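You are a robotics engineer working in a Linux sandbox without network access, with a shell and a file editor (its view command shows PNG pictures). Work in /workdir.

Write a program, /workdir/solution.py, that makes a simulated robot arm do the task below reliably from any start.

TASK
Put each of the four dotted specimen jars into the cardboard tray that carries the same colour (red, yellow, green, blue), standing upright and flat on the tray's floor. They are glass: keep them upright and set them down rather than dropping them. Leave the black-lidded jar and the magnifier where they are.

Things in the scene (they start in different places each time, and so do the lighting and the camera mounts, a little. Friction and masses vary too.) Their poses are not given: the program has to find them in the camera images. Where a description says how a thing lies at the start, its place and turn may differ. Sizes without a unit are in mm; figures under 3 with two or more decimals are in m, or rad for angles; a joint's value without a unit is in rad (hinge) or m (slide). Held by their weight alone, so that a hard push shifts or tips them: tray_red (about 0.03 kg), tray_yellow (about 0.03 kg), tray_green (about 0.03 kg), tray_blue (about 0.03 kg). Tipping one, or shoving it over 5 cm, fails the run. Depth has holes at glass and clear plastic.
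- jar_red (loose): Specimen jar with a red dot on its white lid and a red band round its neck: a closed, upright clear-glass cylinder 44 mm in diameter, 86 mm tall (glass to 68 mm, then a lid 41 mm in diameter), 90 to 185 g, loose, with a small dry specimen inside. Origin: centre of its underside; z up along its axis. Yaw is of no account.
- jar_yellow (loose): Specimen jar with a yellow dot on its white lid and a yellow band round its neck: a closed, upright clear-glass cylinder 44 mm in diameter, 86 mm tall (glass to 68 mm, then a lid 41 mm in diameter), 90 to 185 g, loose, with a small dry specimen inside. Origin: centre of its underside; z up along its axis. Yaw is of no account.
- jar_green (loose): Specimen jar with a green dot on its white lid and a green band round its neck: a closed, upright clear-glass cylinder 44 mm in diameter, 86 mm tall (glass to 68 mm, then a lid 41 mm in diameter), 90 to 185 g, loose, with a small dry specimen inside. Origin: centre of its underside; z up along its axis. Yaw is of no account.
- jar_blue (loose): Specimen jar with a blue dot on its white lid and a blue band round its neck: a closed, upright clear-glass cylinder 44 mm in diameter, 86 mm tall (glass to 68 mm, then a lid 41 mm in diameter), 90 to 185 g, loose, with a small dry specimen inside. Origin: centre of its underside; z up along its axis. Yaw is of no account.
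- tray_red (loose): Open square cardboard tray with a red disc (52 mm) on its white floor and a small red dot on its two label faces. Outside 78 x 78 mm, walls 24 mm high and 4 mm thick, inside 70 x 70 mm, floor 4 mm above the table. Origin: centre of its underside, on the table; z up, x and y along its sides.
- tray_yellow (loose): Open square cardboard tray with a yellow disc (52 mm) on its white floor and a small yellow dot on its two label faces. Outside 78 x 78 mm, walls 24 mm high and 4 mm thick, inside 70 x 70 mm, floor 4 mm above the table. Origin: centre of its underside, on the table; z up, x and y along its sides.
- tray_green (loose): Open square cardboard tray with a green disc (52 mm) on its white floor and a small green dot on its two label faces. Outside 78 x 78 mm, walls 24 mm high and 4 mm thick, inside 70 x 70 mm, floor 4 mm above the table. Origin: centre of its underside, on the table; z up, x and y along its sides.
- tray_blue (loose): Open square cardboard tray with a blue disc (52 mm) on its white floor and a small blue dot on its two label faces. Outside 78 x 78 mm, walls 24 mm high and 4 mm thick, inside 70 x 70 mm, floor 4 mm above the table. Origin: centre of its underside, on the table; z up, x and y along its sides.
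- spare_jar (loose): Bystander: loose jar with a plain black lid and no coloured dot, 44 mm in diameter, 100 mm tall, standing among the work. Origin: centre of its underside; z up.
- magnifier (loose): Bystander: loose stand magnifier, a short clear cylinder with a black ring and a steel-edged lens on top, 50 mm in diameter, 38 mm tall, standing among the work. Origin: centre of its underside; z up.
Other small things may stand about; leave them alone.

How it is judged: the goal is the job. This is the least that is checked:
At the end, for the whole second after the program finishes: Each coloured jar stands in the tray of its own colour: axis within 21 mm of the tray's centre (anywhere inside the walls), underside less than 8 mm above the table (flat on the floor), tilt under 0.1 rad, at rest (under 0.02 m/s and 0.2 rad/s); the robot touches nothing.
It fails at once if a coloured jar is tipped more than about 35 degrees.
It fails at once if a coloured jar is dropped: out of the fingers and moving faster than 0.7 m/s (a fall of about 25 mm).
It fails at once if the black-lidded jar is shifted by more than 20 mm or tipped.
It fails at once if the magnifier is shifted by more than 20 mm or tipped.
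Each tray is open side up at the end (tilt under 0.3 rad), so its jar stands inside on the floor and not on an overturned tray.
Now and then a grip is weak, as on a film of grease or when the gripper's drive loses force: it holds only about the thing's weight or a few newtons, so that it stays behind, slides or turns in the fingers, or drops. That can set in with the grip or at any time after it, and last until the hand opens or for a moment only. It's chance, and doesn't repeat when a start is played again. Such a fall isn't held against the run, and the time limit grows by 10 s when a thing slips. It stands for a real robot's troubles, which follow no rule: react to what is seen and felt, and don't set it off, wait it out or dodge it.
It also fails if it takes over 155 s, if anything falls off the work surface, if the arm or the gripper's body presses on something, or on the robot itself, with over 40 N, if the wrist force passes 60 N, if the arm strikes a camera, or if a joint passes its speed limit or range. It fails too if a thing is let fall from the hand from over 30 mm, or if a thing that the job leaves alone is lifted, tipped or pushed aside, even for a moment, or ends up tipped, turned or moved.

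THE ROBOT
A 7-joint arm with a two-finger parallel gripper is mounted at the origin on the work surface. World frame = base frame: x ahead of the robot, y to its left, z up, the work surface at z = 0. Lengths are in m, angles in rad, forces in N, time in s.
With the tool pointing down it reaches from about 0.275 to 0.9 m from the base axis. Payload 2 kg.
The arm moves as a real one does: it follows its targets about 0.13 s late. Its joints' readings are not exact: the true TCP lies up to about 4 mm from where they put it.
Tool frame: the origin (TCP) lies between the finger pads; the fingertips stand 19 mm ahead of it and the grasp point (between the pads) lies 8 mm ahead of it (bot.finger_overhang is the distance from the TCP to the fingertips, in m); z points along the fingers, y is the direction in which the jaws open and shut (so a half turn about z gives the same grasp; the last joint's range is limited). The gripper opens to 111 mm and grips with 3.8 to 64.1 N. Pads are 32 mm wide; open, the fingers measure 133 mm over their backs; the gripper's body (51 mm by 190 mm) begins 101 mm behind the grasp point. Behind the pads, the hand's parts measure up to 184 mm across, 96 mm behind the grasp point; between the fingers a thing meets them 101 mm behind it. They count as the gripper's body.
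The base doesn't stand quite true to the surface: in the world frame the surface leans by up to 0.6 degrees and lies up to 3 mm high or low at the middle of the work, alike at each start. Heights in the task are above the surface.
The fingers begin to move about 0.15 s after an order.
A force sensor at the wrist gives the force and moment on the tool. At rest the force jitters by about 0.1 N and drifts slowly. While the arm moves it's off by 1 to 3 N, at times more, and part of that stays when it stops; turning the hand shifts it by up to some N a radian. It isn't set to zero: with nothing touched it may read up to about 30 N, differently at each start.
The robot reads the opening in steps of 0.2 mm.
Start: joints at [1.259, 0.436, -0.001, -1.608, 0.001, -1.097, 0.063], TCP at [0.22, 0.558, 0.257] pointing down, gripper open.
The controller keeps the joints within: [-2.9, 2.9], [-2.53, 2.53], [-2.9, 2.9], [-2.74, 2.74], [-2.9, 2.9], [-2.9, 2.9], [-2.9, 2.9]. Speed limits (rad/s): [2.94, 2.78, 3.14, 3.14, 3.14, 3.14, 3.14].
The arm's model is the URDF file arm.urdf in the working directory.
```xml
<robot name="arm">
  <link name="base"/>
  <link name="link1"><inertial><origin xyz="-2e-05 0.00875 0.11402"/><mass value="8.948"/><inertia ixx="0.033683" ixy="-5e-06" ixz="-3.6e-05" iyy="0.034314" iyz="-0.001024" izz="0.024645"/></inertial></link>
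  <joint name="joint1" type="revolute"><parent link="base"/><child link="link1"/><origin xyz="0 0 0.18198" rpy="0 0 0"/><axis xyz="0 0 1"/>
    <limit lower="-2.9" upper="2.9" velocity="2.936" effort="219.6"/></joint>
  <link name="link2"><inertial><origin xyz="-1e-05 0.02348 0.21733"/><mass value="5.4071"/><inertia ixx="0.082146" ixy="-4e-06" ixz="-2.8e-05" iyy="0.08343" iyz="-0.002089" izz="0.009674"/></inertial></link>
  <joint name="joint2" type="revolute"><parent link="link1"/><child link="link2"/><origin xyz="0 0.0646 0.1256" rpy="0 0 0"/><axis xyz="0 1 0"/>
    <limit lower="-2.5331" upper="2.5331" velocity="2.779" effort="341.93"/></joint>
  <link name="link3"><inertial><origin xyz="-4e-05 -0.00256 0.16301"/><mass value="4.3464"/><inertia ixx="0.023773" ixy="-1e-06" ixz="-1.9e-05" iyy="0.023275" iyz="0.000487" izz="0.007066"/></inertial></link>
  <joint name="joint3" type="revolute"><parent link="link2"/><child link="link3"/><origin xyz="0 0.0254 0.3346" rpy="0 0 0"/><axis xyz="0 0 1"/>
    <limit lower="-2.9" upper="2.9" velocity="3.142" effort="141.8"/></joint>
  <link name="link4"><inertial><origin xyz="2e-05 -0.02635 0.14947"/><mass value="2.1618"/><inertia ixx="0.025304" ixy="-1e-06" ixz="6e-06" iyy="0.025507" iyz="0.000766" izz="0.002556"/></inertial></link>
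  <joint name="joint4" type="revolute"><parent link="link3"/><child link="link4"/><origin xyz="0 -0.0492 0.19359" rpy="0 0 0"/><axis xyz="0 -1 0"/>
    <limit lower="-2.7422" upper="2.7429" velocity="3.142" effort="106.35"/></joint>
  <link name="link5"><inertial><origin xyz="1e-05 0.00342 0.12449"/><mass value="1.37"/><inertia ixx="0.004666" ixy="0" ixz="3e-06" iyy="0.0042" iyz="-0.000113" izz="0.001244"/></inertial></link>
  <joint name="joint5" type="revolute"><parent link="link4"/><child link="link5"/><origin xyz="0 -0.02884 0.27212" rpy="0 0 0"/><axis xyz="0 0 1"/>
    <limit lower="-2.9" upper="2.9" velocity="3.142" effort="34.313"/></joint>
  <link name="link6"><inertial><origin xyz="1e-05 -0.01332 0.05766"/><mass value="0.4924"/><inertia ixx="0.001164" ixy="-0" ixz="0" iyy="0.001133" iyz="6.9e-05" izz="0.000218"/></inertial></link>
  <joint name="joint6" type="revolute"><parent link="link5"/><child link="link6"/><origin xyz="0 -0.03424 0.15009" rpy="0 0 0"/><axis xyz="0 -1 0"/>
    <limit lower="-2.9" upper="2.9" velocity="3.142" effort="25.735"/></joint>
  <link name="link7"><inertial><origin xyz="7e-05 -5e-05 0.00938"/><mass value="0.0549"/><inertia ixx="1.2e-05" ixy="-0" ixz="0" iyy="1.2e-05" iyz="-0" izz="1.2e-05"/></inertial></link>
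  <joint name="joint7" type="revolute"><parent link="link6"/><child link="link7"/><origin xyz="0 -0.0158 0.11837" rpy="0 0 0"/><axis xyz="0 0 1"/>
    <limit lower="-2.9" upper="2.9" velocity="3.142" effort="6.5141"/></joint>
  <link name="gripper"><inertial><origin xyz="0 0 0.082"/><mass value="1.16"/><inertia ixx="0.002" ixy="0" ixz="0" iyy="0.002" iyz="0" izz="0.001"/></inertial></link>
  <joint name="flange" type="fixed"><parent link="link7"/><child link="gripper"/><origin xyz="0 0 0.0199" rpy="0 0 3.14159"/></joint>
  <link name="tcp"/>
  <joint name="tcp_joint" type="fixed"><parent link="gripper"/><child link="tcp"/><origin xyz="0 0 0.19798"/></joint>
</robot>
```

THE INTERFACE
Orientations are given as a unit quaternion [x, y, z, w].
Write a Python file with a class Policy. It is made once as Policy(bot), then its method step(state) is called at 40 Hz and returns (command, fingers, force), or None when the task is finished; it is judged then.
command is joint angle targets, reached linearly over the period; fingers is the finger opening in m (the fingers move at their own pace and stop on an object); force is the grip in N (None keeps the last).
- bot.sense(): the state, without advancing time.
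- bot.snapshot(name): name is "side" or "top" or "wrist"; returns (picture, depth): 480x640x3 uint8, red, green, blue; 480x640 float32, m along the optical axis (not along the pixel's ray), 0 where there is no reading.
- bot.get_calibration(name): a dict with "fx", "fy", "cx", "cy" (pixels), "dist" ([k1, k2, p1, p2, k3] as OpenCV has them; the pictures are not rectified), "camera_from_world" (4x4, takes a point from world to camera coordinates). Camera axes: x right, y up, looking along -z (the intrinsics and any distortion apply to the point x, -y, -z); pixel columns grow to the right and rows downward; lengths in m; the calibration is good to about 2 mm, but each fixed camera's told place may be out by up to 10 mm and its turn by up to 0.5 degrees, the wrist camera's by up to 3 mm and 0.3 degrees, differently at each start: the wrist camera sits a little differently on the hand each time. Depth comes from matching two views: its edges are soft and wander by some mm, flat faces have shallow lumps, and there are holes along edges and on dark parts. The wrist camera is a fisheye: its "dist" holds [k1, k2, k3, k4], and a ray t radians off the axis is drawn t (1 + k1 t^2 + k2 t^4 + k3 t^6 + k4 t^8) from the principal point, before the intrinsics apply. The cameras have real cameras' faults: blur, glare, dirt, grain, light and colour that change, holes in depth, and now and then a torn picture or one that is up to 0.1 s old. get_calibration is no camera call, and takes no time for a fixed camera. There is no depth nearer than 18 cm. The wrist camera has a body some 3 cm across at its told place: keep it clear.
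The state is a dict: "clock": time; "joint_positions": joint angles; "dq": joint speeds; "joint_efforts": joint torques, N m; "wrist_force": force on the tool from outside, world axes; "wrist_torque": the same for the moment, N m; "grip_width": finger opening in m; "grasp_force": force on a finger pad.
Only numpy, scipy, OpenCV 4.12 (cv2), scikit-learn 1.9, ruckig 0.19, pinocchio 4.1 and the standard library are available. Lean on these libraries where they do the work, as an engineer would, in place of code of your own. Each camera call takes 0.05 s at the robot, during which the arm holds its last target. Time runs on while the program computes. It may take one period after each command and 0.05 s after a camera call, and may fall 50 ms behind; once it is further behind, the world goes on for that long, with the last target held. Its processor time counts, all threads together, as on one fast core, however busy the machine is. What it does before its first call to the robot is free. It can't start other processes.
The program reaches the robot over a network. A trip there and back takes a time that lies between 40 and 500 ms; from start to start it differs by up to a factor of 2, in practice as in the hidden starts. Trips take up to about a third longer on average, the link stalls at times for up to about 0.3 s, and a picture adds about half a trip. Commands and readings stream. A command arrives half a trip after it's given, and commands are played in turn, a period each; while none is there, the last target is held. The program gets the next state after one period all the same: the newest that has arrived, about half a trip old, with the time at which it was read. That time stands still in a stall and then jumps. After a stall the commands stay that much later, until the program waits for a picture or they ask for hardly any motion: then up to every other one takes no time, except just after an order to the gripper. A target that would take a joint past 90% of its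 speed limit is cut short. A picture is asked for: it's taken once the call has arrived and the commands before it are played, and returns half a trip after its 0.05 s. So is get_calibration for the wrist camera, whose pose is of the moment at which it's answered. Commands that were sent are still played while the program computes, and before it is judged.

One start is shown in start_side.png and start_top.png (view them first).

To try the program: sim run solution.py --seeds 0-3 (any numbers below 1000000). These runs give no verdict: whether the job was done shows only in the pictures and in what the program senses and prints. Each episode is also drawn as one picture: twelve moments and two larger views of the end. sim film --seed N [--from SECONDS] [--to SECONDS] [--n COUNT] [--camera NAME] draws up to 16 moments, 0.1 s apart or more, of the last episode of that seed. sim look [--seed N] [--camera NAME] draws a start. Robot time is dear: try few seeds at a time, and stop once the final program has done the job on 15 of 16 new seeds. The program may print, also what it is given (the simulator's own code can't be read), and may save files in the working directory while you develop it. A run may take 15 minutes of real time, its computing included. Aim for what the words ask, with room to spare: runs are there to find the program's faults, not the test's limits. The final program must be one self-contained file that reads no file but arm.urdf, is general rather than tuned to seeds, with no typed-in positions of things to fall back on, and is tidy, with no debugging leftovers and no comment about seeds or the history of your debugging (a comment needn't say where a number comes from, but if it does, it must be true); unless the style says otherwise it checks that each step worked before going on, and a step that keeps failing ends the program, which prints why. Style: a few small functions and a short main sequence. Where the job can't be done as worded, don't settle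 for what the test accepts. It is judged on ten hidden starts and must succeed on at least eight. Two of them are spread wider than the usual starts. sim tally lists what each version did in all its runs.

View /workdir/start_side.png

View /workdir/start_top.png

```bash
cd /workdir; ls -la; sim --help; sim run --help; sim look --help; nproc; python -c "import matplotlib"
```

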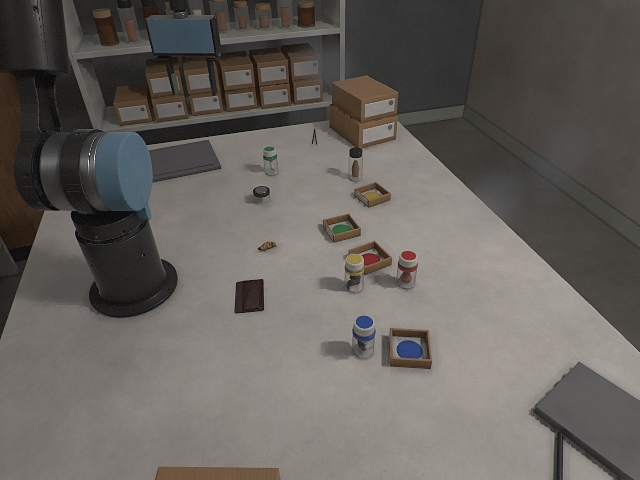

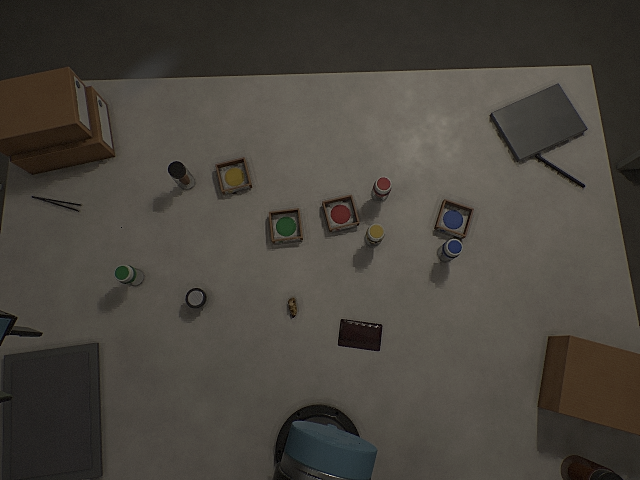

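```text
total 788
drwxr-xr-x  3 agent agent   4096 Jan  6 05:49 .
drwxr-xr-x 23 root  root    4096 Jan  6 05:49 ..
-rw-r--r--  1 agent agent   3482 Jan  1  1970 arm.urdf
drwxr-xr-x  2 agent agent   4096 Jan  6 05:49 pics
-rw-r--r--  1 agent agent 397069 Jan  1  1970 start_side.png
-rw-r--r--  1 agent agent 390282 Jan  1  1970 start_top.png
usage: sim [-h] {run,look,film,tally} ...

positional arguments:
  {run,look,film,tally}

options:
  -h, --help            show this help message and exit
usage: sim run [-h] [--seeds SEEDS] [--film] program

positional arguments:
  program

options:
  -h, --help     show this help message and exit
  --seeds SEEDS
  --film
usage: sim look [-h] [--seed SEED] [--camera CAMERA]

options:
  -h, --help       show this help message and exit
  --seed SEED
  --camera CAMERA
4
Traceback (most recent call last):
  File "<string>", line 1, in <module>
    import matplotlib
ModuleNotFoundError: No module named 'matplotlib'
```

```bash
cd /workdir; for s in 1 2 3 4 5 6; do sim look --seed $s --camera top; done; sim look --seed 1 --camera wrist; ls pics; sim tally
mkdir -p data; cat > probe.py <<'E'
import numpy as np, pickle, time
class Policy:
    def __init__(s,bot):
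        s.bot=bot
    def step(s,st):
        b=s.bot; d={'st':st}
        print(st, b.finger_overhang, [a for a in dir(b) if a[0]!='_'])
        for n in ('top','side','wrist'):
            d[n]=b.snapshot(n); print(b.sense()['clock']); d[n]+=(b.get_calibration(n),); print(n,d[n][2],b.sense()['clock'])
        pickle.dump(d,open('data/probe_%d.pkl'%(time.time()*1000),'wb'))
        return None
E
sim run probe.py --seeds 0
```

```text
picture: /workdir/pics/look_1.png
picture: /workdir/pics/look_2.png
picture: /workdir/pics/look_3.png
picture: /workdir/pics/look_4.png
picture: /workdir/pics/look_5.png
picture: /workdir/pics/look_6.png
picture: /workdir/pics/look_7.png
look_1.png
look_2.png
look_3.png
look_4.png
look_5.png
look_6.png
look_7.png
no runs yet
seed 0: ran (1.76 s)
  peaks (forces smoothed over 0.04 s; joint_speed as a share of its limit): {'wrist_N': 0.02, 'joint_speed': 0.0}
  printed:
    {'clock': 0.0, 'joint_positions': array([ 1.25939561e+00,  4.36298737e-01, -1.13330711e-03, -1.60822946e+00,
            7.17585914e-04, -1.09713954e+00,  6.30026133e-02]), 'dq': array([-9.25792322e-04, -1.10753117e-05, -6.31372430e-04,  3.66084501e-04,
            2.02834063e-04,  1.85693865e-03, -1.09867417e-04]), 'joint_efforts': array([ 1.13540834e-01, -4.43943055e+01, -1.91687800e+00,  1.53942804e+01,
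           -6.99530148e-01,  4.62506023e-02,  4.22357184e-03]), 'wrist_force': array([ 2.25955293,  4.34206248, -7.2729035 ]), 'wrist_torque': array([ 0.10311176, -0.13333031, -0.0487195 ]), 'grasp_force': 0.0, 'grip_width': 0.11126499999999999} 0.019 ['MotionError', 'finger_overhang', 'get_calibration', 'sense', 'snapshot']
    0.1083
    top {'fx': 461.38, 'fy': 461.38, 'cx': 319.5, 'cy': 239.5, 'dist': array([-0.,  0.,  0.,  0.,  0.]), 'camera_from_world': array([[-0.02739201, -0.99960252,  0.0066691 , -0.01261336],
           [ 0.97491963, -0.02524036,  0.2211213 , -0.47360642],
           [-0.22086508,  0.01255879,  0.97522351, -1.0715547 ],
           [ 0.        ,  0.        ,  0.        ,  1.        ]])} 0.1083
    0.2333
    side {'fx': 462.02, 'fy': 462.15999999999997, 'cx': 323.15333333333336, 'cy': 241.62666666666667, 'dist': array([ 5.900e-03, -4.444e-02, -1.500e-04, -7.000e-05,  3.001e-02]), 'camera_from_world': array([[ 0.96303596, -0.26924582,  0.00827174, -0.46410988],
           [ 0.15954636,  0.59486757,  0.7878309 , -0.08733543],
           [-0.21704077, -0.75738976,  0.61583606, -1.07305488],
           [ 0.        ,  0.        ,  0.        ,  1.        ]])} 0.2333
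    0.375
    wrist {'fx': 247.98000000000002, 'fy': 248.108, 'cx': 318.444, 'cy': 239.408, 'dist': array([-0.02317,  0.00144, -0.00121, -0.00016]), 'camera_from_world': array([[ 9.30373494e-01, -3.66613052e-01,  1.80445926e-04,
            -3.46658271e-03],
           [ 3.54446290e-01,  8.99371287e-01, -2.55927952e-01,
            -5.47331023e-01],
           [ 9.36642395e-02,  2.38172541e-01,  9.66695842e-01,
            -5.95298968e-01],
           [ 0.00000000e+00,  0.00000000e+00,  0.00000000e+00,
             1.00000000e+00]])} 0.4333
1 run
```

```bash
cd /workdir; python -c "
import cv2,numpy as np,pickle,glob
I=[cv2.imread(f'pics/look_{i}.png') for i in range(1,8)];print(I[0].shape)
cv2.imwrite('m.png',np.vstack([np.hstack(I[:3]),np.hstack(I[3:6])]))
d=pickle.load(open(glob.glob('data/probe*')[0],'rb'))
R=[]
for n in ('top','side','wrist'):
  im,de,c=d[n];v=cv2.applyColorMap(np.clip((de-np.percentile(de[de>0],5))/(np.percentile(de[de>0],80)-np.percentile(de[de>0],5))*255,0,255).astype('uint8'),cv2.COLORMAP_TURBO);v[de==0]=0
  R.append(np.vstack([im[...,::-1],v]))
cv2.imwrite('m2.png',np.hstack(R))
"
```

View /workdir/m.png

View /workdir/m2.png

```text
(480, 640, 3)
```

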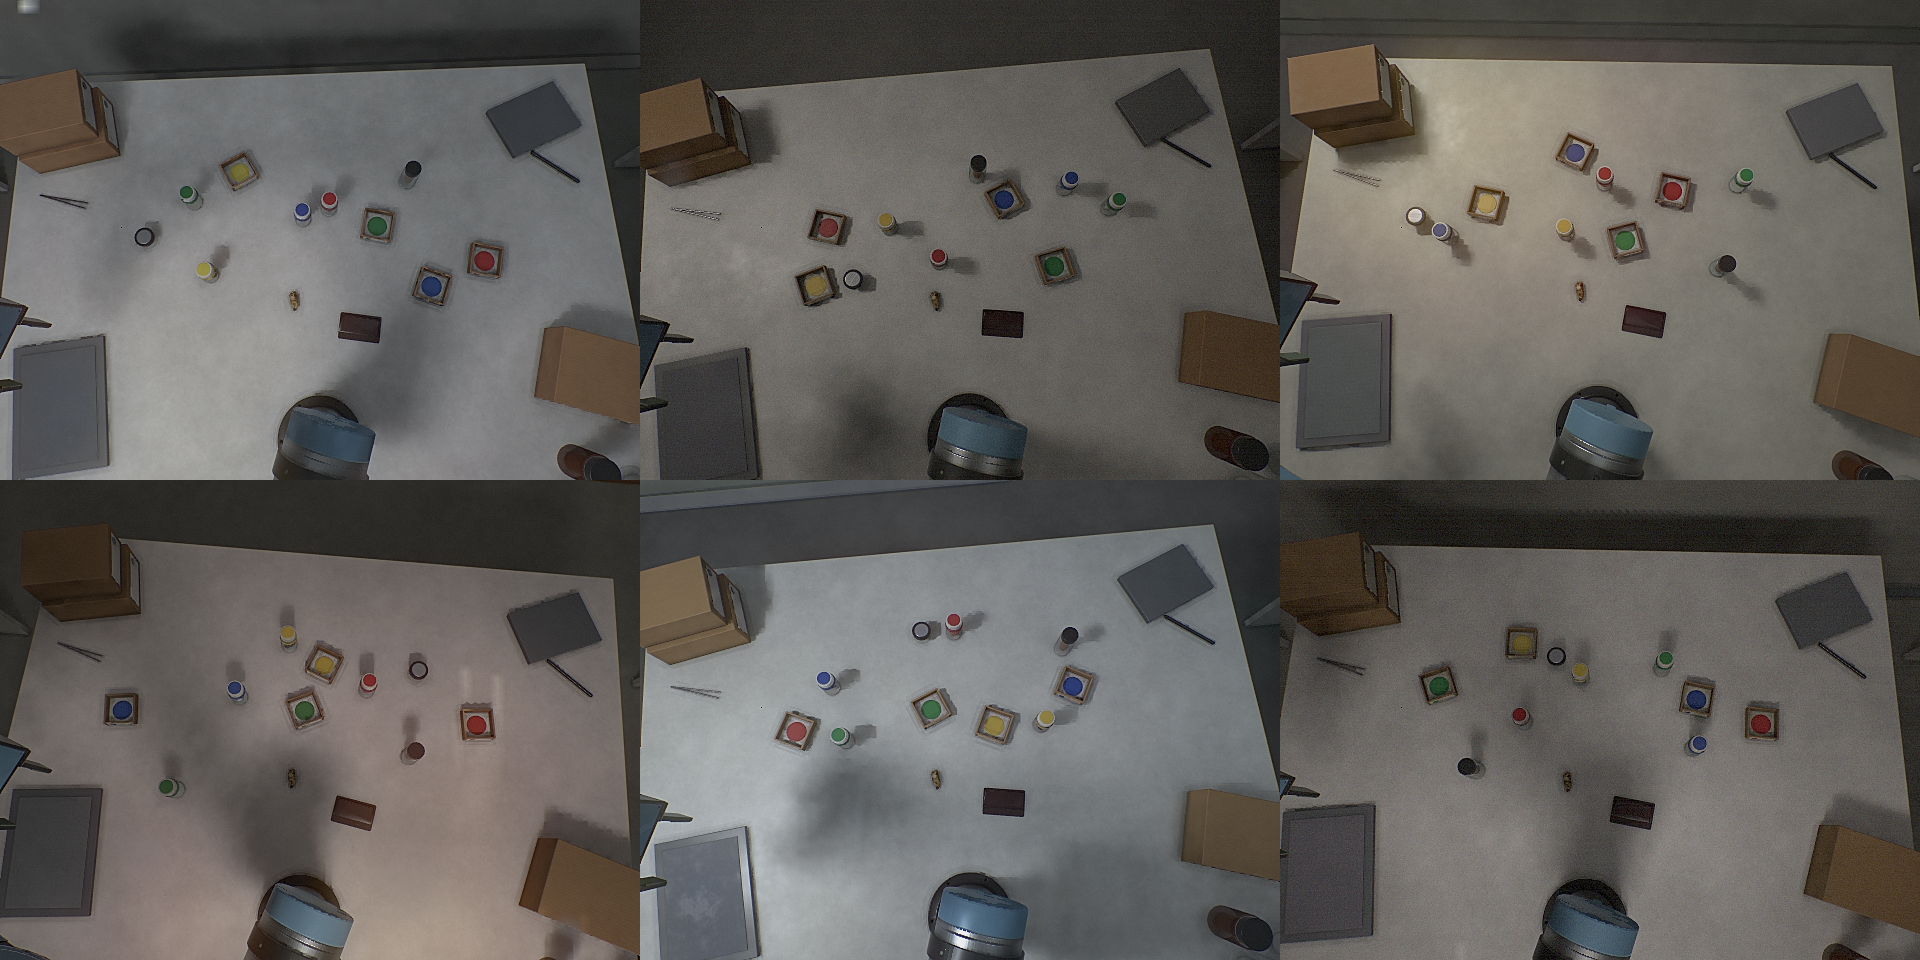

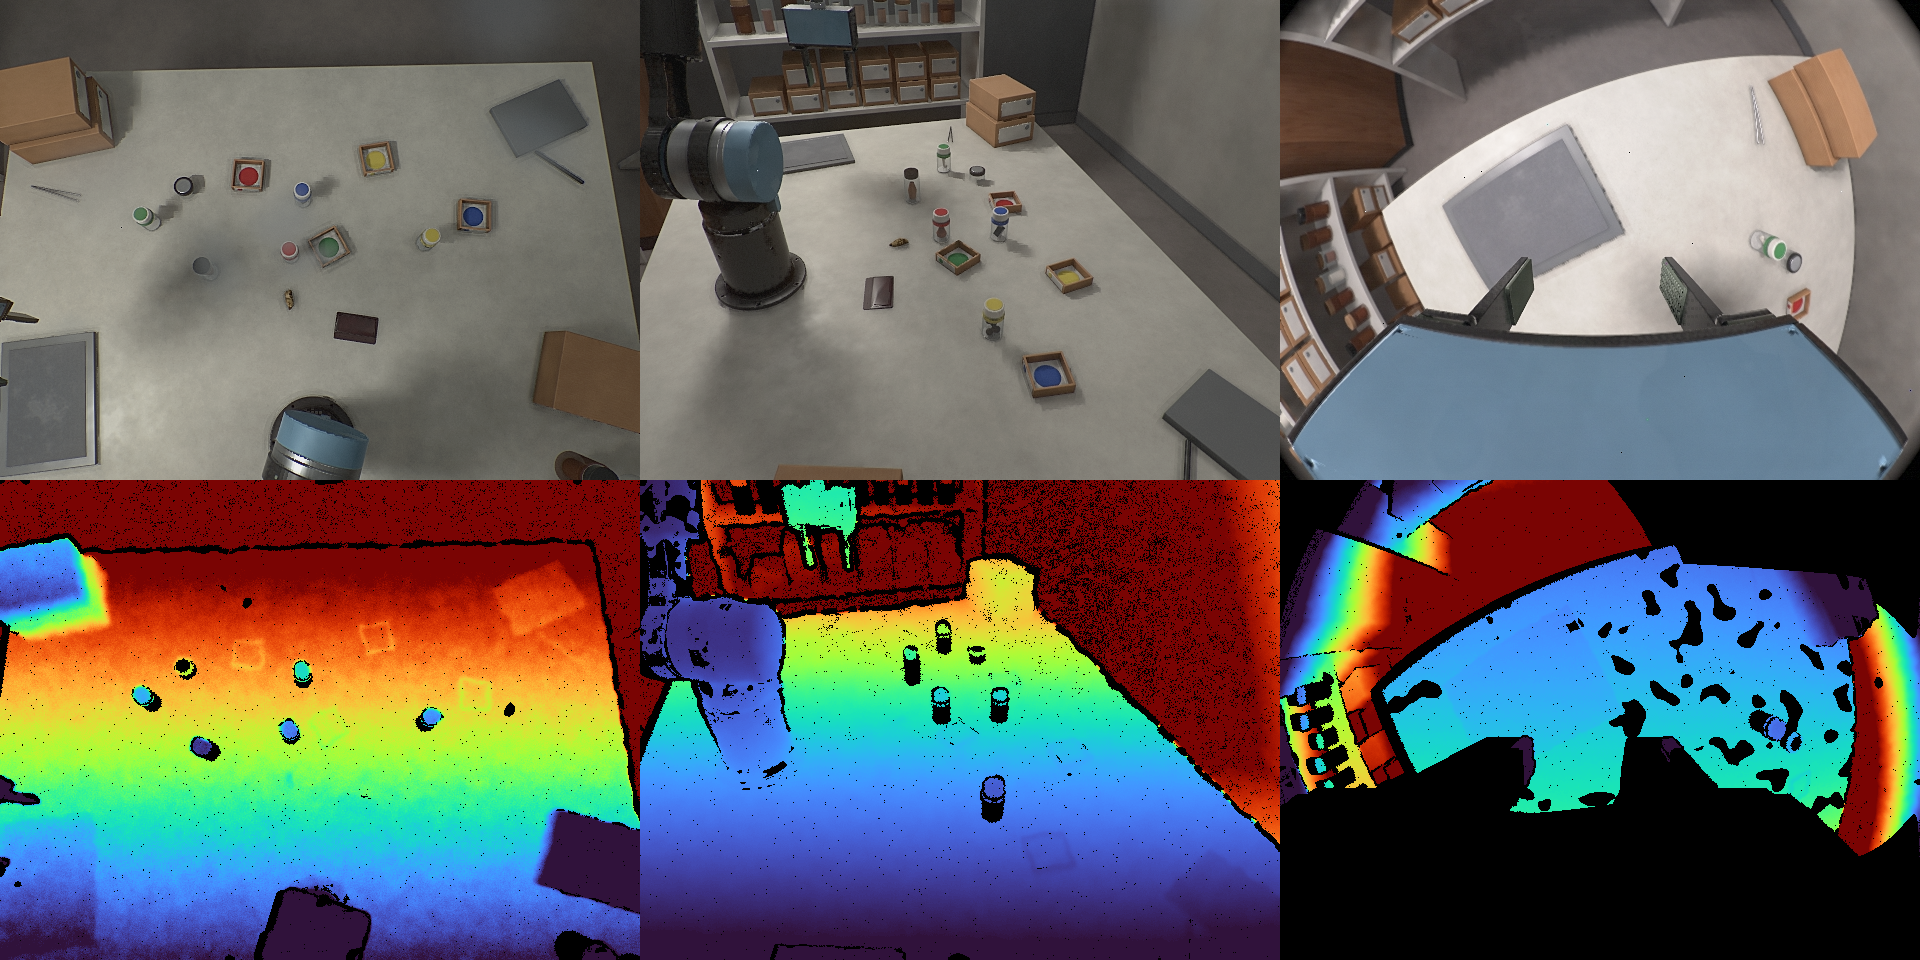

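```bash
cd /workdir; cat > t1.py <<'E'
import cv2,numpy as np,pickle,glob,pinocchio as pin
np.set_printoptions(precision=4,suppress=True)
d=pickle.load(open(glob.glob('data/probe*')[0],'rb'))
m=pin.buildModelFromUrdf('arm.urdf');D=m.createData();pin.framesForwardKinematics(m,D,d['st']['joint_positions']);T=D.oMf[m.getFrameId('tcp')].homogeneous
print(T);print(np.linalg.inv(T)@np.linalg.inv(d['wrist'][2]['camera_from_world']))
out=[]
for n in ('top','side','wrist'):
    im,de,c=d[n];K=np.array([[c['fx'],0,c['cx']],[0,c['fy'],c['cy']],[0,0,1]]);C=np.diag([1,-1,-1,1])@c['camera_from_world'];W=np.linalg.inv(C);print(n,W[:3,3])
    uv=np.mgrid[:480,:640][::-1].reshape(2,-1).T.astype(float)[:,None].copy()
    r=(cv2.fisheye if n=='wrist' else cv2).undistortPoints(uv,K,c['dist'])[:,0]
    P=np.c_[r,np.ones(len(r))]*de.reshape(-1,1)@W[:3,:3].T+W[:3,3]
    k=(de.ravel()>0)&(abs(P[:,2])<.03)&(P[:,0]>.2)&(P[:,0]<.8)&(abs(P[:,1])<.7)
    for t in (.01,.005,.004):
        A=np.c_[P[:,:2],np.ones(len(P))];co=np.linalg.lstsq(A[k],P[k,2],rcond=None)[0];h=P[:,2]-A@co;k&=abs(h)<t
    print(co,h[k].std())
    v=cv2.applyColorMap(np.clip((h+.01)/.12*255,0,255).astype('uint8').reshape(480,640),cv2.COLORMAP_TURBO);v[de==0]=0
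    if n=='top': out=[cv2.resize(x[120:340,110:520],None,fx=4,fy=4,interpolation=0) for x in (im[...,::-1],v)]
cv2.imwrite('m.png',np.vstack(out))
E
python t1.py
```

View /workdir/m.png

```text
[[ 0.367   0.9302 -0.0002  0.2201]
 [ 0.9302 -0.367  -0.      0.5582]
 [-0.0001 -0.0002 -1.      0.2575]
 [ 0.      0.      0.      1.    ]]
[[ 0.0004  0.9667  0.2558  0.0815]
 [ 1.     -0.0003 -0.0004  0.0032]
 [-0.0003  0.2558 -0.9667 -0.178 ]
 [ 0.      0.      0.      1.    ]]
top [ 0.2247 -0.0111  1.1498]
[-0.     -0.0079  0.0036] 0.0020506663363526467
side [ 0.228  -0.8857  0.7335]
[-0.0048 -0.0049 -0.0047] 0.0018718062780099579
wrist [0.253  0.6328 0.4354]
[-0.0041 -0.0136 -0.0017] 0.001071542361857384
```

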